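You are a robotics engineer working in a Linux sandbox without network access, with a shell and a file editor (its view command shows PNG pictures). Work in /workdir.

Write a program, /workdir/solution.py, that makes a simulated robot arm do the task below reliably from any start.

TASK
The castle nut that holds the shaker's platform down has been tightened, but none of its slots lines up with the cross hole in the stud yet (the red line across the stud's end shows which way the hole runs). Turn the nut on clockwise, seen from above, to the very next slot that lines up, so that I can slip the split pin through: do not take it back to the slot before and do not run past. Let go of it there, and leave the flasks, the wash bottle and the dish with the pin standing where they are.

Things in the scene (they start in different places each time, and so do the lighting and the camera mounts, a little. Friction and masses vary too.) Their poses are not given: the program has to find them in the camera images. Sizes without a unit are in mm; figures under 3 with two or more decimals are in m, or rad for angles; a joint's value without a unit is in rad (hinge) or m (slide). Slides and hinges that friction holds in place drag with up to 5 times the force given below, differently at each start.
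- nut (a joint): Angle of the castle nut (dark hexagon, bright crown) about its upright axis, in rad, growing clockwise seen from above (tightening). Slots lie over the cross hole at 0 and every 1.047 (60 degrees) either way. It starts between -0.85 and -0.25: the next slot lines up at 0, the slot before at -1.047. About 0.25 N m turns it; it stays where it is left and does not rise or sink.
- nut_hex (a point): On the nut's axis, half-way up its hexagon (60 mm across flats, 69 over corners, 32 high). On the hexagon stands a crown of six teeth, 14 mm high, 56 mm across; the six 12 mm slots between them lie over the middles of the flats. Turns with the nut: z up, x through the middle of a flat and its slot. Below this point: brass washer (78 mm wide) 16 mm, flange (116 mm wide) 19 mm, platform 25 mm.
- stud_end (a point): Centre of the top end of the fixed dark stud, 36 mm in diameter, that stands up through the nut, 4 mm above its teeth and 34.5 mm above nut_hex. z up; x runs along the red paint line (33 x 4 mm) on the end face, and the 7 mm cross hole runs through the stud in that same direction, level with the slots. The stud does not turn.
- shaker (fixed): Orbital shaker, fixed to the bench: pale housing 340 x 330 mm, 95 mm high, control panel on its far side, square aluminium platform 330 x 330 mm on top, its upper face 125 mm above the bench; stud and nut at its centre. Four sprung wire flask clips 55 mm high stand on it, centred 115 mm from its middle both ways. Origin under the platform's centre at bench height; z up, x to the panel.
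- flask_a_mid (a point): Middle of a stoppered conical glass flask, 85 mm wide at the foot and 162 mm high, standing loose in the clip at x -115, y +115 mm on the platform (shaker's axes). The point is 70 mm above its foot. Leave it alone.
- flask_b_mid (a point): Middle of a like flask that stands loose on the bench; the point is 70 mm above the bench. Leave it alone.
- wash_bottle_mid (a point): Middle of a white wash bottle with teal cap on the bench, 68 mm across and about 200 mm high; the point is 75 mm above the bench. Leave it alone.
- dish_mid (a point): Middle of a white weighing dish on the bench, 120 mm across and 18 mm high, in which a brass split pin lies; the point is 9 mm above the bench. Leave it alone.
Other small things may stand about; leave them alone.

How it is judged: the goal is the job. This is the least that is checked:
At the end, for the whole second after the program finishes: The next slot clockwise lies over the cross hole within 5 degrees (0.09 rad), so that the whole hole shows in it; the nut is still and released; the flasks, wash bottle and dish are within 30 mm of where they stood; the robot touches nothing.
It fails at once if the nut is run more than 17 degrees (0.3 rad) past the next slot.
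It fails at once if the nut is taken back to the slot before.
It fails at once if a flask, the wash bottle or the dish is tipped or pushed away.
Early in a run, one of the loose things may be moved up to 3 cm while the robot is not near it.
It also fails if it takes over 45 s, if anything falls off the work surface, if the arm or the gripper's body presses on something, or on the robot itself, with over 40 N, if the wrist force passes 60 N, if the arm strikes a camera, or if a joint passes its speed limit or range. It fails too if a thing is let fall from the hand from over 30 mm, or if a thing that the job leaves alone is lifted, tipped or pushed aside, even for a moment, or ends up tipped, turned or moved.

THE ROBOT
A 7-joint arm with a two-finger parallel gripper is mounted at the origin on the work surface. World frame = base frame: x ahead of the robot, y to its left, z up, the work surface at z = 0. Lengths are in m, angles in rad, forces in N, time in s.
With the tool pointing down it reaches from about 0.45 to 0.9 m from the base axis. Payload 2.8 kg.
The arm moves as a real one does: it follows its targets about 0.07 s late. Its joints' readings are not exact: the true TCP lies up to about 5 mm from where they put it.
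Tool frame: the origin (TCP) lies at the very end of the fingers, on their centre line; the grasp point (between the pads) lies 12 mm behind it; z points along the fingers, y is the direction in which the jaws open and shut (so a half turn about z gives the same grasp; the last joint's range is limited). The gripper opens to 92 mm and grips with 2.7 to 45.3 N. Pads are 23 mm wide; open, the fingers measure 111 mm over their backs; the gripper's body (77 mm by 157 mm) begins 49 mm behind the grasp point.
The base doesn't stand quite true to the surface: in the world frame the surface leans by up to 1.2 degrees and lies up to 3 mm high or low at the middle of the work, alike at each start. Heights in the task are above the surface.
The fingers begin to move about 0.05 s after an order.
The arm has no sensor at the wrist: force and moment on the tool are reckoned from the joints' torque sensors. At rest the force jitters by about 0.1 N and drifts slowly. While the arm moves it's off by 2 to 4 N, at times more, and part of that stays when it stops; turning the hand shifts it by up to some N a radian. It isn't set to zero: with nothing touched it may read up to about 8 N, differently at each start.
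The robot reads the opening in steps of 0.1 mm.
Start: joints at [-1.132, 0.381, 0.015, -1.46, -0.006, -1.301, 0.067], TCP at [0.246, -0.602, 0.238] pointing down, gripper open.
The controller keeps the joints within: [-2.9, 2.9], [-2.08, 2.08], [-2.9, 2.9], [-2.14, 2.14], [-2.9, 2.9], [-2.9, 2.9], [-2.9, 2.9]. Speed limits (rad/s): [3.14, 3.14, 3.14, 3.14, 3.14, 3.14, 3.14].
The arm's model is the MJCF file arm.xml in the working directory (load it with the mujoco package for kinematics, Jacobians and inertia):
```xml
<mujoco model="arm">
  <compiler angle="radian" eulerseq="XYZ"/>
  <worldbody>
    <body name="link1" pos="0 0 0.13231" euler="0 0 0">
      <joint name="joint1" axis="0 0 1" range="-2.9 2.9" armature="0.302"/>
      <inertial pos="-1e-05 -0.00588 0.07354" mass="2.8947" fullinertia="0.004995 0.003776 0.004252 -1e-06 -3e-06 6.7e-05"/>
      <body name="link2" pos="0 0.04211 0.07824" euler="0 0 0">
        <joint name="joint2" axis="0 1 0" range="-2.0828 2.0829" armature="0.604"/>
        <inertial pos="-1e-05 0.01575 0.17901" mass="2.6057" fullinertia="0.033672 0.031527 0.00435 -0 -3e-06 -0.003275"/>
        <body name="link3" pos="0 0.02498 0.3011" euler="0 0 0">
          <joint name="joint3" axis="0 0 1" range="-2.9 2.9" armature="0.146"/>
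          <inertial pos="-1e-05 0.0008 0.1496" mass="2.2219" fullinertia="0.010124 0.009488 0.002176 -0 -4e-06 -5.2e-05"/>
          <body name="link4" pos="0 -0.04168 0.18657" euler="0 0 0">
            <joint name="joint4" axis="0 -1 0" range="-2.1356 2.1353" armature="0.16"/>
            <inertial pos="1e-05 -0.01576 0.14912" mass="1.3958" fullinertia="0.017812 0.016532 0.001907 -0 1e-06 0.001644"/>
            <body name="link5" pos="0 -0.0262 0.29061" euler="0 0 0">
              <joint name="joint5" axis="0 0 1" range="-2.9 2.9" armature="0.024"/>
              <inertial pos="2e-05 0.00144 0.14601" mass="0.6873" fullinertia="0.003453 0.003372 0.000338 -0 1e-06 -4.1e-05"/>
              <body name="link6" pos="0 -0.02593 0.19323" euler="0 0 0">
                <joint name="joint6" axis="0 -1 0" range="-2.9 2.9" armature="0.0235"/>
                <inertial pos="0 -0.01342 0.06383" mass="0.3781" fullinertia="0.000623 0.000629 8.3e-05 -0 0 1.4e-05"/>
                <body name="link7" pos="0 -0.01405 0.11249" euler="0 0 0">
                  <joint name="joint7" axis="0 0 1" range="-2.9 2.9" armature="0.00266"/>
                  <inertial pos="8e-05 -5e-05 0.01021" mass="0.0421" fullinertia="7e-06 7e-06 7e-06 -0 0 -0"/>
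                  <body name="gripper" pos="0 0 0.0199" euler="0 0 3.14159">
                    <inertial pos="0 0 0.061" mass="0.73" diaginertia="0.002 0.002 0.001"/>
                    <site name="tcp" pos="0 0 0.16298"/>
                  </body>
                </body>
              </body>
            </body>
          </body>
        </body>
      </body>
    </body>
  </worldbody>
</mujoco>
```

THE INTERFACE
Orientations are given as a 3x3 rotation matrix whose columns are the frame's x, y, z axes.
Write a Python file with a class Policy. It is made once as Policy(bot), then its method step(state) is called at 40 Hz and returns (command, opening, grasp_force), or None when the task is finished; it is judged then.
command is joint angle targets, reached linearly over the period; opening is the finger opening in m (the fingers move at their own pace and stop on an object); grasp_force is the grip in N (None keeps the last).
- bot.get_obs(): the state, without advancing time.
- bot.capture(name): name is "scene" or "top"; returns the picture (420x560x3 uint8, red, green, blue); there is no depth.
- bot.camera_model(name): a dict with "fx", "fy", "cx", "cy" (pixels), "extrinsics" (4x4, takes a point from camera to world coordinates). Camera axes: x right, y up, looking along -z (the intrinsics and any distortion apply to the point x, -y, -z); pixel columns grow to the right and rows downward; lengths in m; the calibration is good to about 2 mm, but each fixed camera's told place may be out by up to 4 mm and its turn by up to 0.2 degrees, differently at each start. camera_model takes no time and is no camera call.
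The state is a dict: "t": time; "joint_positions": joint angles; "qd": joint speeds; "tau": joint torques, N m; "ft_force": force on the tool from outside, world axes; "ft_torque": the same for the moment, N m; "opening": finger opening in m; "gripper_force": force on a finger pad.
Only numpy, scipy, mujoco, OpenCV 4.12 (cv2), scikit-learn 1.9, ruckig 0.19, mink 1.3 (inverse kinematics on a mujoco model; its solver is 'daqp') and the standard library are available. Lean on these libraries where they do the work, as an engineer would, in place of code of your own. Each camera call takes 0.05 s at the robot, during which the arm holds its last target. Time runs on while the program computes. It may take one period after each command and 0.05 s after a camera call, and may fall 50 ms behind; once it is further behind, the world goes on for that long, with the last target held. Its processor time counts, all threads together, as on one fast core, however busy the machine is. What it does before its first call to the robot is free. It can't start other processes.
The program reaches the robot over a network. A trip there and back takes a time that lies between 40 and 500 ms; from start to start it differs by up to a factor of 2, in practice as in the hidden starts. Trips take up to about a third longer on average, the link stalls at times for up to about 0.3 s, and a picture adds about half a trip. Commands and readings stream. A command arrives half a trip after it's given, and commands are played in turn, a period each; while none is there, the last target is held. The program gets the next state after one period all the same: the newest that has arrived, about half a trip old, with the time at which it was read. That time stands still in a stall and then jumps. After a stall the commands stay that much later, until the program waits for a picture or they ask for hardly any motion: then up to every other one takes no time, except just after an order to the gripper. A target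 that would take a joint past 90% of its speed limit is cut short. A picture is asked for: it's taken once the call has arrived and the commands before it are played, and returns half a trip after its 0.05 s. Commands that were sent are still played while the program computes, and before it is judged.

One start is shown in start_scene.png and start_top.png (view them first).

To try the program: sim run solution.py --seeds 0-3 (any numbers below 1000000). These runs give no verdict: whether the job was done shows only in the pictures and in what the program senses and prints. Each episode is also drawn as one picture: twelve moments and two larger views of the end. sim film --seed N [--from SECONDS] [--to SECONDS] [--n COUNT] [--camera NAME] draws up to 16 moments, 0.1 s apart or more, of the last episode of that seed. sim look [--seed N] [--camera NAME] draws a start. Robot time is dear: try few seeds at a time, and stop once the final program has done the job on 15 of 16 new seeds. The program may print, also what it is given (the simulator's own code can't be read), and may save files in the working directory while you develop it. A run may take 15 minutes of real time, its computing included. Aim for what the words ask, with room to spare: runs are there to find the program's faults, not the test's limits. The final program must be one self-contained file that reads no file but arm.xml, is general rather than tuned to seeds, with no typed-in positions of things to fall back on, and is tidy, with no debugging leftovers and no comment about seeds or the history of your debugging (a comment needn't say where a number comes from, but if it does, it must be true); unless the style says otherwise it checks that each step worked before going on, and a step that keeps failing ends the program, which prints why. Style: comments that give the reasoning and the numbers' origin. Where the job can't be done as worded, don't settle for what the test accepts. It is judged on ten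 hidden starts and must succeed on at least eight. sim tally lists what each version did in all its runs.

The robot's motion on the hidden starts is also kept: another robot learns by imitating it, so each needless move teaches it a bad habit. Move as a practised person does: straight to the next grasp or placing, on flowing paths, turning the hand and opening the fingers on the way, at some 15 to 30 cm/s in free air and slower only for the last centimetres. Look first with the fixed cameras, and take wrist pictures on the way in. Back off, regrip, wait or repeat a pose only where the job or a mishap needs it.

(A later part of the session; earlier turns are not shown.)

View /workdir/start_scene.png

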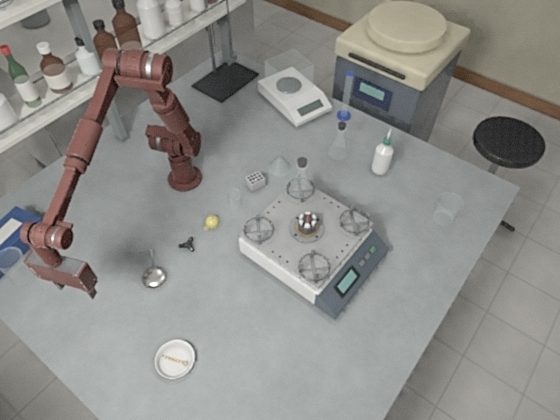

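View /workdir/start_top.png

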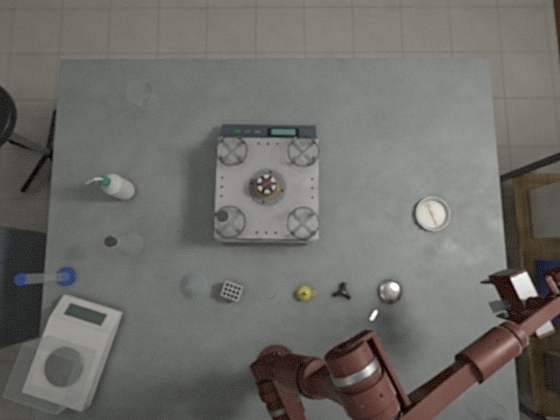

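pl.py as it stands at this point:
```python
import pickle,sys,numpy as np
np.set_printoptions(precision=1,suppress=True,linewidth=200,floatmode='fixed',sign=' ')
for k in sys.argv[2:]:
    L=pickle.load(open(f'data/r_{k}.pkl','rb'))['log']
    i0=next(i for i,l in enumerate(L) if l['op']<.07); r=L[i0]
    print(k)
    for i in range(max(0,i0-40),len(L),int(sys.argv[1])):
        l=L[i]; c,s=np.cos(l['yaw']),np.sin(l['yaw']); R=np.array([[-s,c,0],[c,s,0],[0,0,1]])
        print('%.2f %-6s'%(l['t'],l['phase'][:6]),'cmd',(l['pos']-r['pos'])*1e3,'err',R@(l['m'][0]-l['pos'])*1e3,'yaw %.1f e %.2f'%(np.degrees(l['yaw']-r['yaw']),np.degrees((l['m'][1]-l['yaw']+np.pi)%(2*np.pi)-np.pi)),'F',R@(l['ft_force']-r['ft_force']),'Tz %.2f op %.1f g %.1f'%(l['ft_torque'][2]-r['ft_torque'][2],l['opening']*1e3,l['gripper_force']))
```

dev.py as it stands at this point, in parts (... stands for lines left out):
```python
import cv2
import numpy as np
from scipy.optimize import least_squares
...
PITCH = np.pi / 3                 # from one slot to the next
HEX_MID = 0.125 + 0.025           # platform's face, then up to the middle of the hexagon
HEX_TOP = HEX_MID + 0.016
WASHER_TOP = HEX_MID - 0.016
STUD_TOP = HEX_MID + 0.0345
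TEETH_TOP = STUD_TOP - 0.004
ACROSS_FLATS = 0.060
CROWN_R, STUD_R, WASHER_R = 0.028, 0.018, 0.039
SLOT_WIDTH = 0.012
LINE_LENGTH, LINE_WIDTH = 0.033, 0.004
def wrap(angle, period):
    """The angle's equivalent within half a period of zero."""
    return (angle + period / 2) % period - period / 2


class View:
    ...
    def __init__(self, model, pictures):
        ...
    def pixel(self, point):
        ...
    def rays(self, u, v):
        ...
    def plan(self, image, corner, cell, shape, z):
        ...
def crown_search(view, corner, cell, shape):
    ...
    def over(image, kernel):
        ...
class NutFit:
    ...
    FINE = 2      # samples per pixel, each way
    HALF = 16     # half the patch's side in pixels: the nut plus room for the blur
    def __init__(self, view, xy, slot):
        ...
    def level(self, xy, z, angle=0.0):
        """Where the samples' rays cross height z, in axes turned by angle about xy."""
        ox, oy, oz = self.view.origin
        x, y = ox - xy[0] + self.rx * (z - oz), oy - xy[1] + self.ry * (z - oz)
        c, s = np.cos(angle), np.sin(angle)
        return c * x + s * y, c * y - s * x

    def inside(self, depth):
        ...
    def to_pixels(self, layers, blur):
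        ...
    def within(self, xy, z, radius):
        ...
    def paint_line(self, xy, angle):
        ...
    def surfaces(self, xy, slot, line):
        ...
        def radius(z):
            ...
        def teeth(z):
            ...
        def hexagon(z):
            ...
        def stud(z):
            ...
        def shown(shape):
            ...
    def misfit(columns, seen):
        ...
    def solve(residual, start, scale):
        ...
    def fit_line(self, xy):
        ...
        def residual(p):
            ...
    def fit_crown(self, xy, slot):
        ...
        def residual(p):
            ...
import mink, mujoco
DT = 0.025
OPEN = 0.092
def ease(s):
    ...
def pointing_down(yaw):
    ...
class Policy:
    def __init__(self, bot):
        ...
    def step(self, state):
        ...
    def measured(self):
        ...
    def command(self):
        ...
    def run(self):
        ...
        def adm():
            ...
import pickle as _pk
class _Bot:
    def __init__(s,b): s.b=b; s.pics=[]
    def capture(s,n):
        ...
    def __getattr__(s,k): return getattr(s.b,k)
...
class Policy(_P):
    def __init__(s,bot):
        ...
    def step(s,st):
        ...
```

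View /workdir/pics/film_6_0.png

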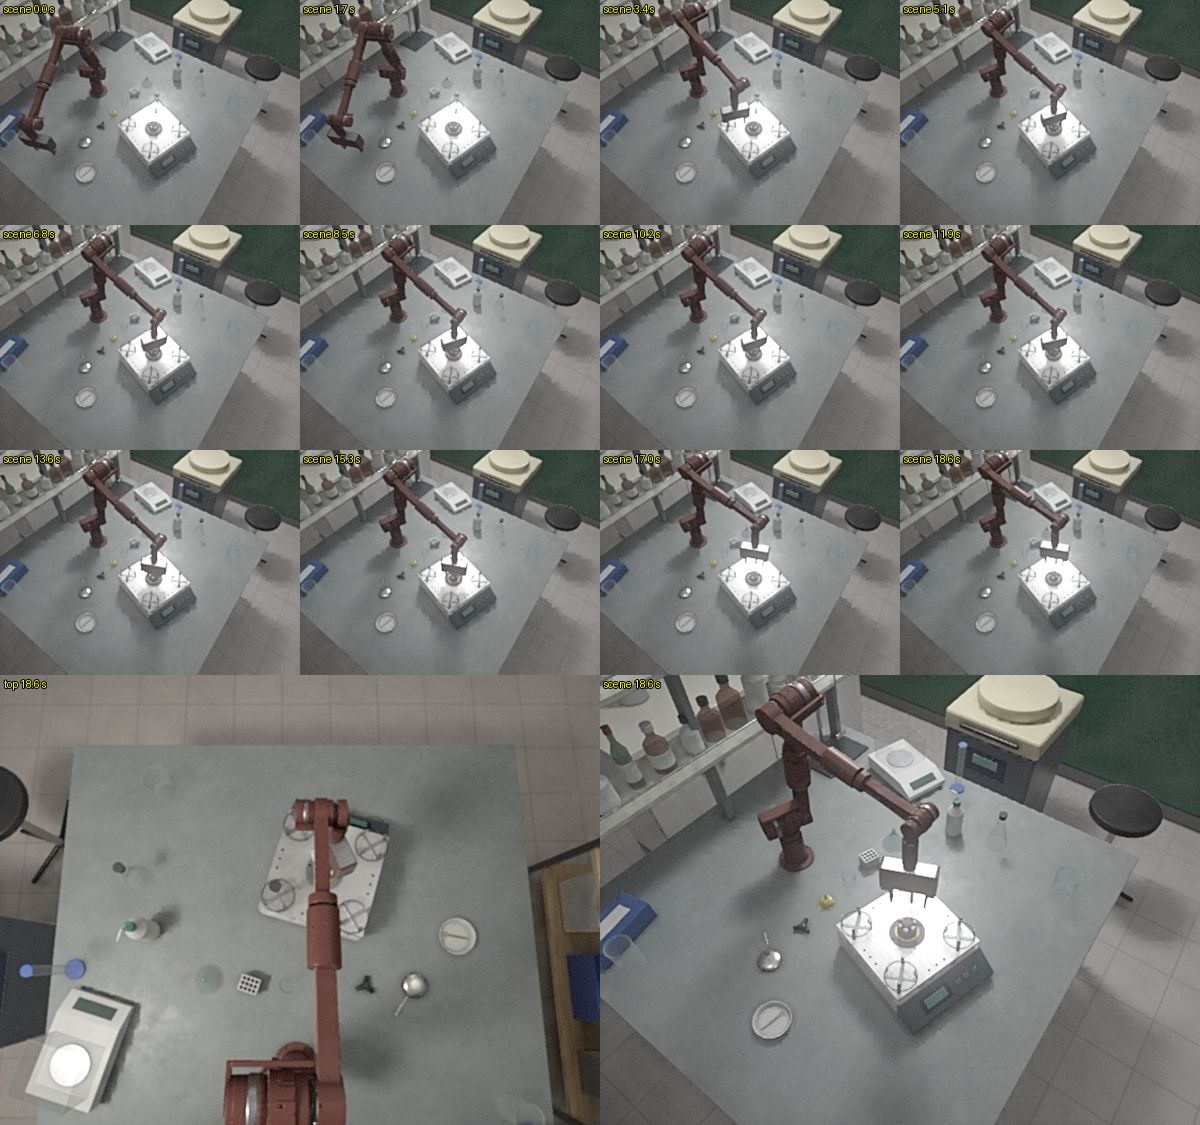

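```bash
cd /workdir; cat > solution.py <<'E'
"""Turn the shaker's castle nut clockwise until its next slot lies over the stud's cross hole.

The fixed cameras give the nut's place, the angle of its slots and that of the red line. The
slots lie over the middles of the flats, so with two flats gripped from above a slot runs along
the jaws' axis: the hand turns until that axis is a whole number of slots from the line. It then
lets go and lifts, and a last picture checks the result.

Lengths are in m. Angles are in rad, counter-clockwise from world x as seen from above.
"""
import cv2
import mink
import mujoco
import numpy as np
import ruckig
from scipy.optimize import least_squares

cv2.setNumThreads(1)              # all threads' time counts, so more of them gain nothing

# Sizes from the task description; heights are above the bench.
PITCH = np.pi / 3                 # from one slot to the next
HEX_MID = 0.125 + 0.025           # the platform's face, then up to the middle of the hexagon
HEX_TOP = HEX_MID + 0.016
WASHER_TOP = HEX_MID - 0.016
STUD_TOP = HEX_MID + 0.0345
TEETH_TOP = STUD_TOP - 0.004
ACROSS_FLATS = 0.060
CROWN_R, STUD_R, WASHER_R = 0.028, 0.018, 0.039
SLOT_WIDTH = 0.012
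LINE_LENGTH, LINE_WIDTH = 0.033, 0.004
FIRST_TURN = (0.25 - 0.1, 0.85 + 0.1)   # the stated range, with room for measuring error
OPEN = 0.092
DT = 1 / 40

# The nut is sought on a grid, a little finer than a pixel, over all the arm reaches ahead of it.
GRID_CORNER, GRID_CELL, GRID_SHAPE = np.array([0.25, -0.6]), 0.002, (350, 600)
# The scene camera is farther off and looks aslant, so it counts for less.
TRUST = {"top": 2.0, "scene": 1.0}

# Heights of the fingertips. Bench and joint readings together may put them some 10 mm out.
GRASP_Z = WASHER_TOP + 0.012      # clear of the washer, with 20 mm of the pads on the flats
SLOW_Z = STUD_TOP + 0.015         # from here down the path is upright and slow
CLEAR_Z = 0.28                    # over clips and wash bottle; the scene camera sees under the hand

# Speed, acceleration and jerk: an unhurried person's pace.
TRAVEL_LIMITS = (0.28, 0.6, 3.0)
TURN_LIMITS = (0.7, 2.0, 10.0)
SLOW_SPEED = 0.09

# One finger lands first and pushes the arm sideways, so the grip starts light. The nut may drag
# with 5 x 0.25 N m, or 21 N along each flat; the firm grip carries that at a friction of 0.5.
LIGHT_GRIP, FIRM_GRIP = 10.0, 42.0
GRIP_RATE = 100.0                 # N/s
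# Changes of wrist force that end a move: well over the 4 N of error in motion, and under the
# 60 N limit.
BUMP_FORCE, JAM_FORCE = 18.0, 35.0
# The nut askew by 0.06 rad between the 23 mm pads holds the jaws this much wider.
SEATED = 0.0015
GOOD_ENOUGH = np.radians(3)       # 5 degrees are allowed; the rest is left for measuring error
PATIENCE = 2.5                    # s to wait for a step: well over the slowest trip plus a stall
TRIES = 3


class Mishap(Exception):
    """A step did not work; the message says how."""


def wrap(angle, period):
    """The angle's equivalent within half a period of zero."""
    return (angle + period / 2) % period - period / 2


def mean_angle(angles, weights, period):
    return angles[0] + np.average(wrap(np.array(angles) - angles[0], period), weights=weights)


class View:
    """A picture from a fixed camera, with that camera's geometry."""

    def __init__(self, model, picture):
        pose = np.asarray(model["extrinsics"], float)
        self.origin = pose[:3, 3]
        intrinsics = [[model["fx"], 0, model["cx"]], [0, model["fy"], model["cy"]], [0, 0, 1]]
        self.project = intrinsics @ (pose[:3, :3] * [1, -1, -1]).T
        rgb = np.asarray(picture, np.float32)
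        self.grey = cv2.cvtColor(rgb, cv2.COLOR_RGB2GRAY)
        self.red = rgb[..., 0] - self.grey

    def pixel(self, point):
        p = self.project @ (point - self.origin)
        return p[:2] / p[2]

    def rays(self, u, v):
        """Rays through pixels, as travel in x and in y per metre of height."""
        d = np.stack([u, v, np.ones_like(u)], -1) @ np.linalg.inv(self.project).T
        return d[..., 0] / d[..., 2], d[..., 1] / d[..., 2]

    def on_grid(self, image, z):
        """The image laid onto the search grid at height z; rows run along x, columns along y."""
        cell_to_ray = np.column_stack([[0, GRID_CELL, 0], [GRID_CELL, 0, 0],
                                       [*GRID_CORNER, z] - self.origin])
        return cv2.warpPerspective(image, self.project @ cell_to_ray, GRID_SHAPE[::-1],
                                   flags=cv2.INTER_LINEAR | cv2.WARP_INVERSE_MAP,
                                   borderMode=cv2.BORDER_REPLICATE)

    def crown_search(self):
        """Per cell: its likeness (0 to 1) to six teeth round a red mark, and the slots' angle."""
        grey, red = self.on_grid(self.grey, TEETH_TOP), self.on_grid(self.red, STUD_TOP)
        n = round(WASHER_R / GRID_CELL)
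        x, y = np.mgrid[-n:n + 1, -n:n + 1] * GRID_CELL
        r, phi = np.hypot(x, y), np.arctan2(y, x)
        ring = np.exp(-0.5 * ((r - (CROWN_R + STUD_R) / 2) / 0.003) ** 2)   # through the teeth
        ring /= ring.sum()
        core = (r < STUD_R / 2) / np.sum(r < STUD_R / 2)

        def over(image, kernel):
            return cv2.filter2D(image, -1, kernel.astype(np.float32))

        six = over(grey, ring * np.cos(6 * phi)) + 1j * over(grey, ring * np.sin(6 * phi))
        variance = np.maximum(over(grey * grey, ring) - over(grey, ring) ** 2, 0)
        # The six-fold share of the ring's contrast hardly depends on the lighting. The added
        # 5 grey levels keep mere noise, about 2 levels, from scoring.
        share = 2 * np.abs(six) ** 2 / (variance + 5.0 ** 2)
        # Glare pales the paint, so a lack of red lowers the score without ruling the place out.
        redness = np.clip(over(red, core - ring) / 8.0, 0, 1)
        return share * (0.3 + 0.7 * redness), np.angle(-six) / 6


class Patch:
    """The pixels round the nut in one view, to which blurred drawings of it are fitted.

    A pixel covers 3 mm, so the teeth and the line are a few pixels each, yet a fit to the whole
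    patch gives their angles to about a degree. Each surface's shade is solved for in the fit,
    so nothing is assumed about the lighting.
    """
    SIDE = 33     # pixels: the nut, and room for the blur
    FINE = 2      # samples drawn per pixel, each way

    def __init__(self, view, xy):
        self.origin, self.xy = view.origin, xy
        middle = np.rint(view.pixel(np.array([*xy, TEETH_TOP])))
        self.grey, self.red = (
            cv2.getRectSubPix(image, (self.SIDE, self.SIDE), tuple(middle)).astype(float)
            for image in (view.grey, view.red))
        steps = (np.arange(self.SIDE * self.FINE) + 0.5) / self.FINE - self.SIDE / 2
        self.rx, self.ry = view.rays(*np.meshgrid(middle[0] + steps, middle[1] + steps))
        x, y = self.level(xy, TEETH_TOP)
        self.spacing = np.hypot(x[0, 1] - x[0, 0], y[0, 1] - y[0, 0])

    def level(self, xy, z, angle=0.0):
        """Where the samples' rays cross height z, in axes turned by angle about xy."""
        ox, oy, oz = self.origin
        x, y = ox - xy[0] + self.rx * (z - oz), oy - xy[1] + self.ry * (z - oz)
        c, s = np.cos(angle), np.sin(angle)
        return c * x + s * y, c * y - s * x

    def inside(self, depth):
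        """How much of a sample an outline covers, if the sample lies this deep inside it."""
        return 0.5 + 0.5 * np.tanh(1.5 * depth / self.spacing)

    def to_pixels(self, layers, blur):
        stack = cv2.GaussianBlur(np.dstack(layers), (21, 21), abs(blur) * self.FINE)
        return cv2.resize(stack, (self.SIDE, self.SIDE), interpolation=cv2.INTER_AREA)

    def within(self, z, radius):
        return cv2.resize(np.hypot(*self.level(self.xy, z)), (self.SIDE, self.SIDE)) < radius

    def draw_line(self, xy, line):
        x, y = self.level(xy, STUD_TOP, line)
        return (self.inside(LINE_LENGTH / 2 - np.abs(x))
                * (self.inside(y + LINE_WIDTH / 2) - self.inside(y - LINE_WIDTH / 2)))

    def draw_nut(self, xy, slot, line):
        """How much of each sample shows each surface; higher surfaces hide lower ones."""
        def disc(z, radius):
            return self.inside(radius - np.hypot(*self.level(xy, z)))

        def from_axes(z, which):
            return np.abs([self.level(xy, z, slot + k * PITCH)[which] for k in range(3)])

        def teeth(z):
            off_slot = self.inside(from_axes(z, 1).min(0) - SLOT_WIDTH / 2)
            return np.minimum(disc(z, CROWN_R), off_slot)

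        def hexagon(z):
            return self.inside(ACROSS_FLATS / 2 - from_axes(z, 0).max(0))

        def shown(shape):
            new = np.maximum(shape - covered, 0)
            covered[:] += new
            return new

        covered = disc(STUD_TOP, STUD_R)
        paint = self.draw_line(xy, line)
        stud_end = covered - paint
        dark = shown(disc(TEETH_TOP, STUD_R))
        tops = shown(np.minimum(teeth(TEETH_TOP) + disc(TEETH_TOP, STUD_R), 1))
        flanks = np.zeros_like(tops)
        for z in np.linspace(TEETH_TOP, HEX_TOP, 5)[1:]:
            dark += shown(disc(z, STUD_R))
            flanks += shown(teeth(z))
        dark += shown(hexagon(HEX_TOP))
        flats = shown(hexagon(HEX_MID)) + shown(hexagon(WASHER_TOP))
        washer = shown(disc(WASHER_TOP, WASHER_R))
        rest = 1 - covered
        # Flanks and background are lit unevenly, so their shade may slope across the patch.
        x, y = np.array(self.level(xy, TEETH_TOP)) / CROWN_R
        return [paint, stud_end, dark, tops, flats, washer,
                flanks, flanks * x, flanks * y, rest, rest * x, rest * y]

    @staticmethod
    def misfit(layers, seen):
        """What is left of the pixels after the best choice of a shade for each layer."""
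        normal = layers.T @ layers + 1e-4 * np.eye(layers.shape[1])
        return layers @ np.linalg.solve(normal, layers.T @ seen) - seen

    def solve(self, residual, angle, blur):
        """Fit x, y, angle and blur: (xy, angle, its standard error), or None if the fit is poor."""
        start, unit = np.array([*self.xy, angle, blur]), np.array([0.002, 0.002, 0.1, 0.3])
        fit = least_squares(lambda p: residual(start + p * unit), np.zeros(4),
                            ftol=1e-4, xtol=1e-3, max_nfev=15)
        found = start + fit.x * unit
        covariance = np.linalg.inv(fit.jac.T @ fit.jac + 1e-9 * np.eye(4))
        # Pixels are whole numbers, which alone leaves them a variance of 1/12.
        error = unit[2] * np.sqrt(covariance[2, 2] * (np.mean(fit.fun ** 2) + 1 / 12))
        # A sound fit stays within two pixels of the search's place and has a clear best angle.
        if np.linalg.norm(found[:2] - self.xy) > 0.006 or error > np.radians(1.5):
            return None
        return found[:2], found[2], error

    def fit_line(self):
        """The line, from redness: in brightness it hardly differs from the stud."""
        use = self.within(STUD_TOP, STUD_R + 0.006)
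        blur = 2.0    # pixels: the cameras blur colour twice as much as brightness

        def residual(p):
            paint = self.to_pixels([self.draw_line(p[:2], p[2])], p[3])[use]
            # The last two layers take up the tint of the light.
            layers = np.column_stack([paint, np.ones_like(paint), self.grey[use] / 255])
            return self.misfit(layers, self.red[use])

        rough = min(np.arange(0, np.pi, np.pi / 12),
                    key=lambda angle: np.sum(residual([*self.xy, angle, blur]) ** 2))
        return self.solve(residual, rough, blur)

    def fit_crown(self, slot, line):
        """The nut's axis and its slots, from brightness."""
        use = self.within(TEETH_TOP, ACROSS_FLATS / 2) | self.within(HEX_TOP, ACROSS_FLATS / 2)

        def residual(p):
            layers = self.to_pixels(self.draw_nut(p[:2], p[2], line), p[3])
            return self.misfit(layers[use], self.grey[use])

        return self.solve(residual, slot, 1.0)


def combine(fits, period, what):
    """One place and angle from the cameras' fits; a camera that is dazzled is left out."""
    fits = {name: fit for name, fit in fits.items() if fit is not None}
    if not fits:
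        raise Mishap(f"cannot make out {what}")
    places, angles, errors = zip(*fits.values())
    if abs(wrap(angles[0] - angles[-1], period)) > 2 * GOOD_ENOUGH:
        raise Mishap(f"the cameras disagree about {what}")
    trust = np.array([TRUST[name] for name in fits])
    return (np.average(places, axis=0, weights=trust),
            mean_angle(angles, trust / np.square(errors), period))


def find_nut(views, near=None, line=None):
    """The nut's axis and the angles of a slot and of the line, from views by camera name.

    The stud is fixed, so a later look is given its place and its line from the first.
    """
    searches = {name: view.crown_search() for name, view in views.items()}
    places = GRID_CORNER + GRID_CELL * np.indices(GRID_SHAPE).reshape(2, -1).T
    if near is None:
        # Each camera may misplace the nut by some 8 mm, so peaks are widened by that (4 cells).
        votes = sum(cv2.dilate(score, np.ones((9, 9))) for score, _ in searches.values())
        near = places[votes.argmax()]
    nearby = np.linalg.norm(places - near, axis=1) < CROWN_R

    patches = {}
    for name, (score, slots) in searches.items():
        best = np.argmax(score.ravel() * nearby)
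        if score.flat[best] > 0.15:    # half of what the crown scores even in strong glare
            patches[name] = Patch(views[name], places[best]), slots.flat[best]

    if line is None:
        lines = {name: patch.fit_line() for name, (patch, _) in patches.items()}
        _, line = combine(lines, np.pi, "the red line")
    crowns = {name: patch.fit_crown(slot, line) for name, (patch, slot) in patches.items()}
    return *combine(crowns, PITCH, "the nut's slots"), line


def pace(distance, limits, start_speed=0.0, end_speed=0.0):
    """The way covered after each period of a jerk-limited move."""
    move = ruckig.InputParameter(1)
    move.current_position, move.current_velocity = [0.0], [start_speed]
    move.target_position, move.target_velocity = [distance], [end_speed]
    move.max_velocity, move.max_acceleration, move.max_jerk = ([limit] for limit in limits)
    motion = ruckig.Trajectory(1)
    ruckig.Ruckig(1).calculate(move, motion)
    times = np.linspace(0, motion.duration, int(np.ceil(motion.duration / DT)) + 1)[1:]
    return np.array([motion.at_time(t)[0][0] for t in times])


def path_to_nut(start, xy):
    """A point per period: across to above the nut, round a bend and straight down, unbroken."""
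    above, entry = np.array([*xy, CLEAR_Z]), np.array([*xy, SLOW_Z])
    # The bend is a Bezier curve over the last 15 cm, which still clears the clips by 8 cm.
    bend = above + (start - above) * 0.15 / max(np.linalg.norm(start - above), 0.15)
    u = np.linspace(0, 1, 200)[:, None]
    points = np.vstack([start, (1 - u) ** 2 * bend + 2 * u * (1 - u) * above + u ** 2 * entry,
                        [*xy, GRASP_Z]])
    way = np.r_[0, np.cumsum(np.linalg.norm(np.diff(points, axis=0), axis=1))]
    fast = pace(way[-2], TRAVEL_LIMITS, end_speed=SLOW_SPEED)
    slow = pace(SLOW_Z - GRASP_Z, (SLOW_SPEED, *TRAVEL_LIMITS[1:]), start_speed=SLOW_SPEED)
    return [np.column_stack([np.interp(part, way, axis) for axis in points.T])
            for part in (fast, way[-2] + slow)]


class Policy:
    """Each step of the job is a generator that yields one command per period."""

    def __init__(self, bot):
        self.bot = bot
        model = mujoco.MjModel.from_xml_path("arm.xml")
        self.ordered, self.sensed = mink.Configuration(model), mink.Configuration(model)
        self.hand_task = mink.FrameTask("tcp", "site", position_cost=1.0, orientation_cost=0.5)
        # Holding joint 3 uses up the spare freedom and keeps the elbow up, as it starts.
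        self.elbow_task = mink.PostureTask(model, cost=[0, 0, 0.3, 0, 0, 0, 0])
        self.pos = self.yaw = None    # as ordered; yaw is the direction of the jaws' axis
        self.opening, self.grip = OPEN, LIGHT_GRIP
        self.state = self.free_force = None
        self.script = self.run()

    def step(self, state):
        self.state = state
        try:
            return next(self.script, None)
        except Mishap as mishap:
            print(f"Stopped: {mishap}.")
            return None

    def run(self):
        self.ordered.update(self.state["joint_positions"])
        self.elbow_task.set_target_from_configuration(self.ordered)
        self.pos, self.yaw = self.measured()
        home = self.pos.copy()
        xy, slot, line = self.look(("top", "scene"))
        turn = (slot - line) % PITCH    # clockwise, to the very next slot
        if not FIRST_TURN[0] < turn < FIRST_TURN[1]:
            raise Mishap(f"the next slot seems {turn:.2f} rad away, which cannot be")

        for _ in range(TRIES):
            trouble = None
            try:
                yield from self.reach(xy, slot)
                yield from self.take_hold()
                yield from self.turn_by(turn)
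                xy = self.pos[:2].copy()    # where the hand has felt the nut to be
            except Mishap as mishap:
                trouble = mishap
                print(f"Letting go: {mishap}.")
            yield from self.let_go()
            try:
                _, slot, _ = self.look(("scene",), xy, line)    # the arm hides it from the top
            except Mishap:
                yield from self.move_to(home)
                _, slot, _ = self.look(("top", "scene"), xy, line)
            # A finished turn ends near the slot; one broken off may be most of a pitch short.
            turn = wrap(slot - line, PITCH)
            if trouble and turn < FIRST_TURN[1] - PITCH:
                turn += PITCH
            if abs(turn) < GOOD_ENOUGH:
                print(f"Done: the slot lies {abs(np.degrees(turn)):.1f} degrees from the hole.")
                return
        raise Mishap(f"the slot is {abs(np.degrees(turn)):.1f} degrees off after {TRIES} tries")

    def look(self, cameras, near=None, line=None):
        for tries_left in reversed(range(TRIES)):
            views = {name: View(self.bot.camera_model(name), self.bot.capture(name))
                     for name in cameras}
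            try:
                return find_nut(views, near, line)
            except Mishap:
                if not tries_left:
                    raise

    def reach(self, xy, slot):
        """Bring the open jaws down beside the two flats that need the least turn of the wrist."""
        across, down = path_to_nut(self.pos, xy)
        start_yaw, swing = self.yaw, self.swing_to(xy)
        twist = swing + wrap(slot - start_yaw - swing, PITCH)
        for point, u in zip(across, np.linspace(0, 1, len(across))):
            self.pos, self.yaw = point, start_yaw + twist * u * u * (3 - 2 * u)
            yield self.command()
        self.free_force = np.array(self.state["ft_force"])
        for point in down:
            self.check_force(BUMP_FORCE, "the fingers met something on the way down")
            self.pos = point
            yield self.command()

    def take_hold(self):
        """Close lightly, then firm up while the hand gives way to centre itself on the nut."""
        self.opening, self.grip = ACROSS_FLATS - 0.010, LIGHT_GRIP
        touched = False
        for _ in range(round(PATIENCE / DT)):
            self.check_force(JAM_FORCE, "the hand jammed while closing")
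            touched = touched or self.state["gripper_force"] > LIGHT_GRIP / 2
            if touched:
                self.give_way()
            if touched and self.on_flats(SEATED):
                if self.grip == FIRM_GRIP:
                    return
                self.grip = min(self.grip + GRIP_RATE * DT, FIRM_GRIP)
            yield self.command()
        raise Mishap(f"the jaws stopped at {self.state['opening'] * 1000:.1f} mm, not on the flats")

    def turn_by(self, turn):
        """Turn the nut clockwise, and hold on until the joints show that the hand has arrived."""
        yaws = self.yaw - np.sign(turn) * pace(abs(turn), TURN_LIMITS)
        for tick in range(len(yaws) + round(PATIENCE / DT)):
            self.check_force(JAM_FORCE, "the hand jammed while turning")
            if not self.on_flats(2 * SEATED):
                raise Mishap("the nut slipped in the jaws")
            if tick < len(yaws):
                self.yaw = yaws[tick]
            elif abs(wrap(self.measured()[1] - self.yaw, 2 * np.pi)) < GOOD_ENOUGH / 3:
                return
            self.give_way()
            yield self.command()
        raise Mishap("the wrist did not finish the turn")

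    def let_go(self):
        """Open, and lift as soon as each pad is 3 mm clear of the flats."""
        self.opening = OPEN
        for _ in range(round(PATIENCE / DT)):
            yield self.command()
            if self.state["opening"] > ACROSS_FLATS + 2 * 0.003:
                yield from self.move_to(np.array([*self.pos[:2], CLEAR_Z]))
                return
        raise Mishap("the jaws do not open")

    def move_to(self, goal):
        """Move in a straight line with the wrist left as it is."""
        start, distance = self.pos.copy(), np.linalg.norm(goal - self.pos)
        for way in pace(distance, TRAVEL_LIMITS):
            point = start + (goal - start) * way / distance
            self.yaw += self.swing_to(point)
            self.pos = point
            yield self.command()

    def swing_to(self, point):
        """How far the base turns to take the hand from where it is to this point."""
        return np.arctan2(point[1], point[0]) - np.arctan2(self.pos[1], self.pos[0])

    def give_way(self):
        """Let the target follow the hand, which the gripped nut pulls onto its own axis.

        This takes out the cameras' and the joints' errors before the arm strains against the
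        stud. The pull shows far more cleanly in the joint readings than in the wrist force.
        """
        self.pos[:2] += (self.measured()[0][:2] - self.pos[:2]) * DT / 0.15    # 0.15 s lag

    def on_flats(self, tolerance):
        return abs(self.state["opening"] - ACROSS_FLATS) < tolerance

    def check_force(self, limit, complaint):
        if np.linalg.norm(self.state["ft_force"] - self.free_force) > limit:
            raise Mishap(complaint)

    def measured(self):
        """The hand's place and yaw according to the joint readings."""
        self.sensed.update(self.state["joint_positions"])
        pose = self.sensed.get_transform_frame_to_world("tcp", "site").as_matrix()
        return pose[:3, 3], np.arctan2(pose[1, 1], pose[0, 1])

    def command(self):
        """Joint targets that put the hand at pos and yaw, pointing down, and the jaws' order."""
        c, s = np.cos(self.yaw), np.sin(self.yaw)
        down = mink.SO3.from_matrix(np.array([[-s, c, 0], [c, s, 0], [0, 0, -1]]))
        self.hand_task.set_target(mink.SE3.from_rotation_and_translation(down, self.pos))
        for _ in range(2):    # the target moves only millimetres in a period
            speeds = mink.solve_ik(self.ordered, [self.hand_task, self.elbow_task], DT, "daqp",
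                                   damping=1e-6)
            self.ordered.integrate_inplace(speeds, DT)
        return self.ordered.q, self.opening, self.grip
E
cat solution.py logwrap.py > dev.py; sim run dev.py --seeds 2-5; python pl.py 4 61595
```

```text
seed 2: ran (8.94 s, 0.28 s of it while the program computed)
  peaks (forces smoothed over 0.04 s; joint_speed as a share of its limit): {'wrist_N': 5.78, 'joint_speed': 0.42}
  printed:
    Done: the slot lies 0.9 degrees from the hole.
    key 61595
seed 3: ran (8.86 s, 0.24 s of it while the program computed)
  peaks (forces smoothed over 0.04 s; joint_speed as a share of its limit): {'wrist_N': 7.94, 'joint_speed': 0.38}
  printed:
    Done: the slot lies 0.4 degrees from the hole.
    key 87920
seed 4: ran (10.21 s, 0.24 s of it while the program computed)
  peaks (forces smoothed over 0.04 s; joint_speed as a share of its limit): {'wrist_N': 7.55, 'joint_speed': 0.22}
  printed:
    Done: the slot lies 0.7 degrees from the hole.
    key 51487
seed 5: ran (9.7 s, 0.24 s of it while the program computed)
  peaks (forces smoothed over 0.04 s; joint_speed as a share of its limit): {'wrist_N': 5.98, 'joint_speed': 0.43}
  printed:
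    Done: the slot lies 1.7 degrees from the hole.
    key 53519
seed 2 drawn, picture: /workdir/pics/film_10_2.png
seed 3 drawn, picture: /workdir/pics/film_10_3.png
seed 4 drawn, picture: /workdir/pics/film_10_4.png
seed 5 drawn, picture: /workdir/pics/film_10_5.png
4 run
61595
3.20 reach  cmd [-1.5 -2.7 74.9] err [-19.0  16.3  32.8] yaw -1.2 e -3.06 F [ 0.4  0.4 -1.7] Tz 0.03 op 91.6 g 0.0
3.30 reach  cmd [-0.3 -0.5 62.9] err [-6.6  4.9 31.2] yaw -0.3 e -1.85 F [ 0.4  0.7  0.4] Tz -0.00 op 91.6 g 0.0
3.40 reach  cmd [  0.0   0.0  53.5] err [-0.9 -0.8 24.7] yaw 0.0 e -0.72 F [ 2.6 -0.3 -1.7] Tz 0.18 op 91.6 g 0.0
3.50 reach  cmd [  0.0   0.0  44.6] err [ 0.8 -2.3 20.6] yaw 0.0 e 0.05 F [ 0.6  2.9 -0.9] Tz 0.06 op 91.6 g 0.0
3.60 reach  cmd [  0.0   0.0  35.7] err [ 0.9 -1.7 19.3] yaw 0.0 e 0.25 F [ 1.8  1.7  0.2] Tz 0.16 op 91.6 g 0.0
3.70 reach  cmd [  0.0   0.0  26.8] err [ 0.4 -0.4 18.8] yaw 0.0 e 0.12 F [ 1.0  0.1 -0.6] Tz 0.07 op 91.6 g 0.0
3.79 reach  cmd [  0.0   0.0  17.8] err [  0.1   0.2  19.2] yaw 0.0 e 0.06 F [ 0.8  0.9  0.2] Tz 0.05 op 91.6 g 0.0
3.88 reach  cmd [ 0.0  0.0  9.1] err [  0.0   0.2  19.5] yaw 0.0 e 0.04 F [ 1.4  1.1 -1.1] Tz 0.12 op 91.6 g 0.0
4.00 reach  cmd [ 0.0  0.0  2.6] err [-0.0  0.2 15.5] yaw 0.0 e 0.01 F [ 2.1  1.2 -1.0] Tz 0.16 op 91.6 g 0.0
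4.09 reach  cmd [ 0.0  0.0  0.2] err [-0.1  0.2  9.8] yaw 0.0 e -0.00 F [ 1.7  1.0  0.1] Tz 0.14 op 91.6 g 0.0
4.19 take_h cmd [ 0.0  0.0  0.0] err [-0.3  0.3  3.0] yaw 0.0 e -0.03 F [ 0.0  0.0  0.0] Tz 0.00 op 91.6 g 0.0
4.30 take_h cmd [ 0.0  0.0  0.0] err [-0.3  0.4  0.1] yaw 0.0 e -0.04 F [ 2.3  1.0 -0.6] Tz 0.18 op 91.6 g 0.0
4.40 take_h cmd [ 0.0  0.0  0.0] err [-0.2  0.5 -0.1] yaw 0.0 e -0.05 F [ 3.8  1.1  0.0] Tz 0.30 op 88.6 g 0.0
4.50 take_h cmd [ 0.0  0.0  0.0] err [-0.2  0.5 -0.1] yaw 0.0 e -0.05 F [ 3.7  0.4  0.0] Tz 0.28 op 67.8 g 0.0
4.60 take_h cmd [-0.5  0.9  0.0] err [-0.3 -1.3 -0.2] yaw 0.0 e -0.07 F [ 2.1 -0.7  0.6] Tz 0.14 op 60.1 g 10.0
4.70 take_h cmd [-0.8  1.5  0.0] err [-0.1 -0.6 -0.2] yaw 0.0 e -0.06 F [ 0.8 -1.2  1.3] Tz 0.13 op 60.0 g 15.0
4.78 take_h cmd [-1.0  1.8  0.0] err [-0.1 -0.3 -0.3] yaw 0.0 e -0.06 F [-0.1 -0.0  3.9] Tz 0.18 op 60.0 g 22.4
4.90 turn_b cmd [-1.1  1.9  0.0] err [-0.0 -0.1 -0.3] yaw -0.0 e -0.04 F [ 0.4  0.1  4.7] Tz 0.19 op 60.0 g 34.9
5.00 turn_b cmd [-1.1  2.0  0.0] err [-0.0 -0.1 -0.3] yaw -0.3 e 0.25 F [ 0.8 -0.1  4.4] Tz 0.19 op 59.8 g 41.9
5.08 turn_b cmd [-1.1  2.0  0.0] err [-0.0 -0.0 -0.3] yaw -1.4 e 1.34 F [ 1.1  0.1  4.1] Tz 0.20 op 59.8 g 41.9
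5.20 turn_b cmd [-1.1  2.0  0.0] err [ 0.0 -0.0 -0.3] yaw -3.6 e 3.50 F [ 1.2  0.3  3.7] Tz 0.23 op 59.8 g 41.9
5.29 turn_b cmd [-1.1  2.0  0.0] err [-0.0 -0.0 -0.3] yaw -6.5 e 6.19 F [ 0.7  0.9  2.6] Tz 1.17 op 59.8 g 42.0
5.40 turn_b cmd [-1.1  2.0  0.0] err [ 0.0  0.0 -0.3] yaw -9.8 e 7.08 F [-0.5  1.7  3.6] Tz 1.06 op 59.8 g 42.0
5.50 turn_b cmd [-1.1  2.0  0.0] err [ 0.0  0.1 -0.3] yaw -12.7 e 7.12 F [-0.5  2.3  2.7] Tz 1.04 op 59.8 g 42.0
5.59 turn_b cmd [-1.1  1.9  0.0] err [ 0.0  0.1 -0.3] yaw -14.9 e 6.34 F [-0.3  1.7  1.2] Tz 1.05 op 59.8 g 42.0
5.69 turn_b cmd [-1.1  1.9  0.0] err [ 0.0  0.1 -0.3] yaw -16.0 e 4.44 F [ 0.4  2.3  2.8] Tz 1.10 op 59.8 g 42.0
5.79 turn_b cmd [-1.0  1.8  0.0] err [ 0.0  0.1 -0.3] yaw -16.3 e 2.49 F [-0.1  1.9  3.4] Tz 1.05 op 59.8 g 42.0
5.90 let_go cmd [-1.0  1.8  0.0] err [ 0.0  0.1 -0.3] yaw -16.3 e 0.95 F [-1.0  1.4  2.9] Tz 0.97 op 59.8 g 42.0
6.00 let_go cmd [-1.0  1.8  0.0] err [ 0.0  0.1 -0.2] yaw -16.3 e 0.41 F [ 0.0  1.5  2.3] Tz 1.01 op 59.8 g 42.0
6.09 let_go cmd [-1.0  1.8  0.0] err [ 0.2 -0.1 -0.4] yaw -16.3 e -0.87 F [ 2.5 -1.8 -1.7] Tz -0.03 op 61.8 g 0.0
6.20 move_t cmd [-1.0  1.8  0.2] err [ 1.3  0.7 -0.8] yaw -16.3 e -0.54 F [ 2.5  0.5 -1.0] Tz 0.15 op 83.2 g 0.0
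6.29 move_t cmd [-1.0  1.8  2.6] err [ 0.5  1.4 -3.1] yaw -16.3 e -0.48 F [ 3.7  2.8 -1.9] Tz 0.27 op 90.3 g 0.0
6.39 move_t cmd [-1.0  1.8 10.0] err [  0.1   0.9 -10.5] yaw -16.3 e -0.32 F [ 3.0  1.7 -2.5] Tz 0.19 op 91.5 g 0.0
6.50 move_t cmd [-1.0  1.8 23.2] err [ -1.6   1.0 -22.3] yaw -16.3 e -0.28 F [-0.2  1.7 -3.0] Tz -0.04 op 91.5 g 0.0
6.60 move_t cmd [-1.0  1.8 42.0] err [ -2.0   1.2 -33.9] yaw -16.3 e -0.24 F [-0.0  0.9 -2.3] Tz -0.03 op 91.6 g 0.0
6.70 move_t cmd [-1.0  1.8 64.1] err [ -1.2   1.3 -42.2] yaw -16.3 e -0.20 F [ 2.3  1.8 -3.0] Tz 0.14 op 91.6 g 0.0
6.80 move_t cmd [-1.0  1.8 86.6] err [ -0.8   1.2 -45.8] yaw -16.3 e -0.19 F [ 2.3  1.4 -2.7] Tz 0.13 op 91.6 g 0.0
6.90 move_t cmd [ -1.0   1.8 106.5] err [ -0.6   1.2 -43.5] yaw -16.3 e -0.18 F [-0.1  1.2 -3.7] Tz -0.05 op 91.6 g 0.0
7.00 move_t cmd [ -1.0   1.8 121.3] err [ -0.4   1.2 -35.6] yaw -16.3 e -0.18 F [ 0.6  2.8 -0.9] Tz 0.02 op 91.6 g 0.0
7.10 move_t cmd [ -1.0   1.8 130.1] err [ -0.3   1.1 -24.2] yaw -16.3 e -0.18 F [ 0.3  0.9 -1.1] Tz -0.01 op 91.6 g 0.0
7.20 move_t cmd [ -1.0   1.8 133.5] err [ -0.2   1.1 -12.5] yaw -16.3 e -0.17 F [-1.8 -0.2 -2.0] Tz -0.19 op 91.6 g 0.0
7.30 move_t cmd [ -1.0   1.8 134.0] err [-0.2  1.1 -4.0] yaw -16.3 e -0.14 F [ 1.5  1.5 -1.4] Tz 0.08 op 91.6 g 0.0
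```

```bash
cd /workdir; python - <<'E'
import pickle,numpy as np
for k in (61595,87920,51487,53519):
    L=pickle.load(open(f'data/r_{k}.pkl','rb'))['log']
    qd=np.array([l['qd'] for l in L]); i,j=np.unravel_index(abs(qd).argmax(),qd.shape)
    q=np.array([L[0]['joint_positions']]+[l['q'] for l in L])
    print(k,L[i]['phase'],L[i]['t'],j,qd[i,j],abs(np.diff(q,axis=0)).max(0).round(3)*40,(q[1]-q[0]).round(4))
E
cat > audit.py <<'E'

_A=Policy
class Policy(_A):
    def run(s):
        s.home=s.measured()[0].copy()
        yield from _A.run(s)
        xy=s.pos[:2].copy()
        yield from s.move_to(s.home)
        _,slot,line=_A.look(s,('top',),xy)
        print('AUDIT top: short by %.2f deg'%np.degrees(wrap(slot-line,PITCH)))
E
cat > fault.py <<'E'

_F=Policy
class Policy(_F):
    n=0
    def look(s,c,near=None,line=None):
        if MODE=='blind' and c==('scene',): raise Mishap('blind')
        xy,slot,line=_F.look(s,c,near,line)
        if near is None: xy=xy+OFF
        return xy,slot,line
    def turn_by(s,t):
        s.n+=1
        yield from _F.turn_by(s,t-0.12 if MODE in('short','blind') and s.n==1 else t)
E
t(){ (cat solution.py; echo "MODE='$1'; OFF=np.array($2)"; cat audit.py fault.py logwrap.py) > dev.py; sim run dev.py --seeds $3; }
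t none "[0,0]" 5; t none "[.008,-.008]" 2; t short "[-.007,.007]" 6;  t blind "[0,0]" 7
```

View /workdir/pics/film_10_5.png

```text
61595 let_go 6.075 6 1.292907052161731 [0.56 0.28 0.   0.36 0.16 0.48 0.56] [ 0.0017 -0.0003 -0.     -0.0007 -0.0038  0.0007  0.0027]
87920 turn_by 5.4417 6 0.6905111624687235 [0.56 0.32 0.   0.36 0.16 0.48 0.68] [ 0.0017 -0.0003 -0.     -0.0007 -0.0038  0.0007  0.0027]
51487 turn_by 6.6333 6 0.6949366622359976 [0.52 0.32 0.   0.32 0.16 0.44 0.68] [ 0.0017 -0.0003 -0.     -0.0007 -0.0038  0.0007  0.0027]
53519 let_go 6.8417 6 1.3378432121468933 [0.56 0.36 0.   0.4  0.16 0.44 0.6 ] [ 0.0017 -0.0003 -0.     -0.0007 -0.0038  0.0007  0.0027]
seed 5: ran (13.6 s, 0.31 s of it while the program computed)
  peaks (forces smoothed over 0.04 s; joint_speed as a share of its limit): {'wrist_N': 5.98, 'joint_speed': 0.43}
  printed:
    Done: the slot lies 1.7 degrees from the hole.
    AUDIT top: short by 1.37 deg
    key 53519
seed 5 drawn, picture: /workdir/pics/film_11_5.png
1 run
seed 2: ran (12.04 s, 0.33 s of it while the program computed)
  peaks (forces smoothed over 0.04 s; joint_speed as a share of its limit): {'wrist_N': 22.87, 'joint_speed': 0.42}
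  printed:
    Done: the slot lies 0.1 degrees from the hole.
    AUDIT top: short by -0.03 deg
    key 61595
seed 2 drawn, picture: /workdir/pics/film_12_2.png
1 run
seed 6: ran (18.73 s, 0.38 s of it while the program computed)
  peaks (forces smoothed over 0.04 s; joint_speed as a share of its limit): {'wrist_N': 12.81, 'joint_speed': 0.47}
  printed:
    Done: the slot lies 0.5 degrees from the hole.
    AUDIT top: short by -0.24 deg
    key 79456
seed 6 drawn, picture: /workdir/pics/film_13_6.png
1 run
seed 7: ran (26.97 s, 0.58 s of it while the program computed)
  peaks (forces smoothed over 0.04 s; joint_speed as a share of its limit): {'wrist_N': 9.01, 'joint_speed': 0.44}
  printed:
    Done: the slot lies 0.3 degrees from the hole.
    Stopped: cannot make out the red line.
    key 56236
seed 7 drawn, picture: /workdir/pics/film_14_7.png
1 run
```

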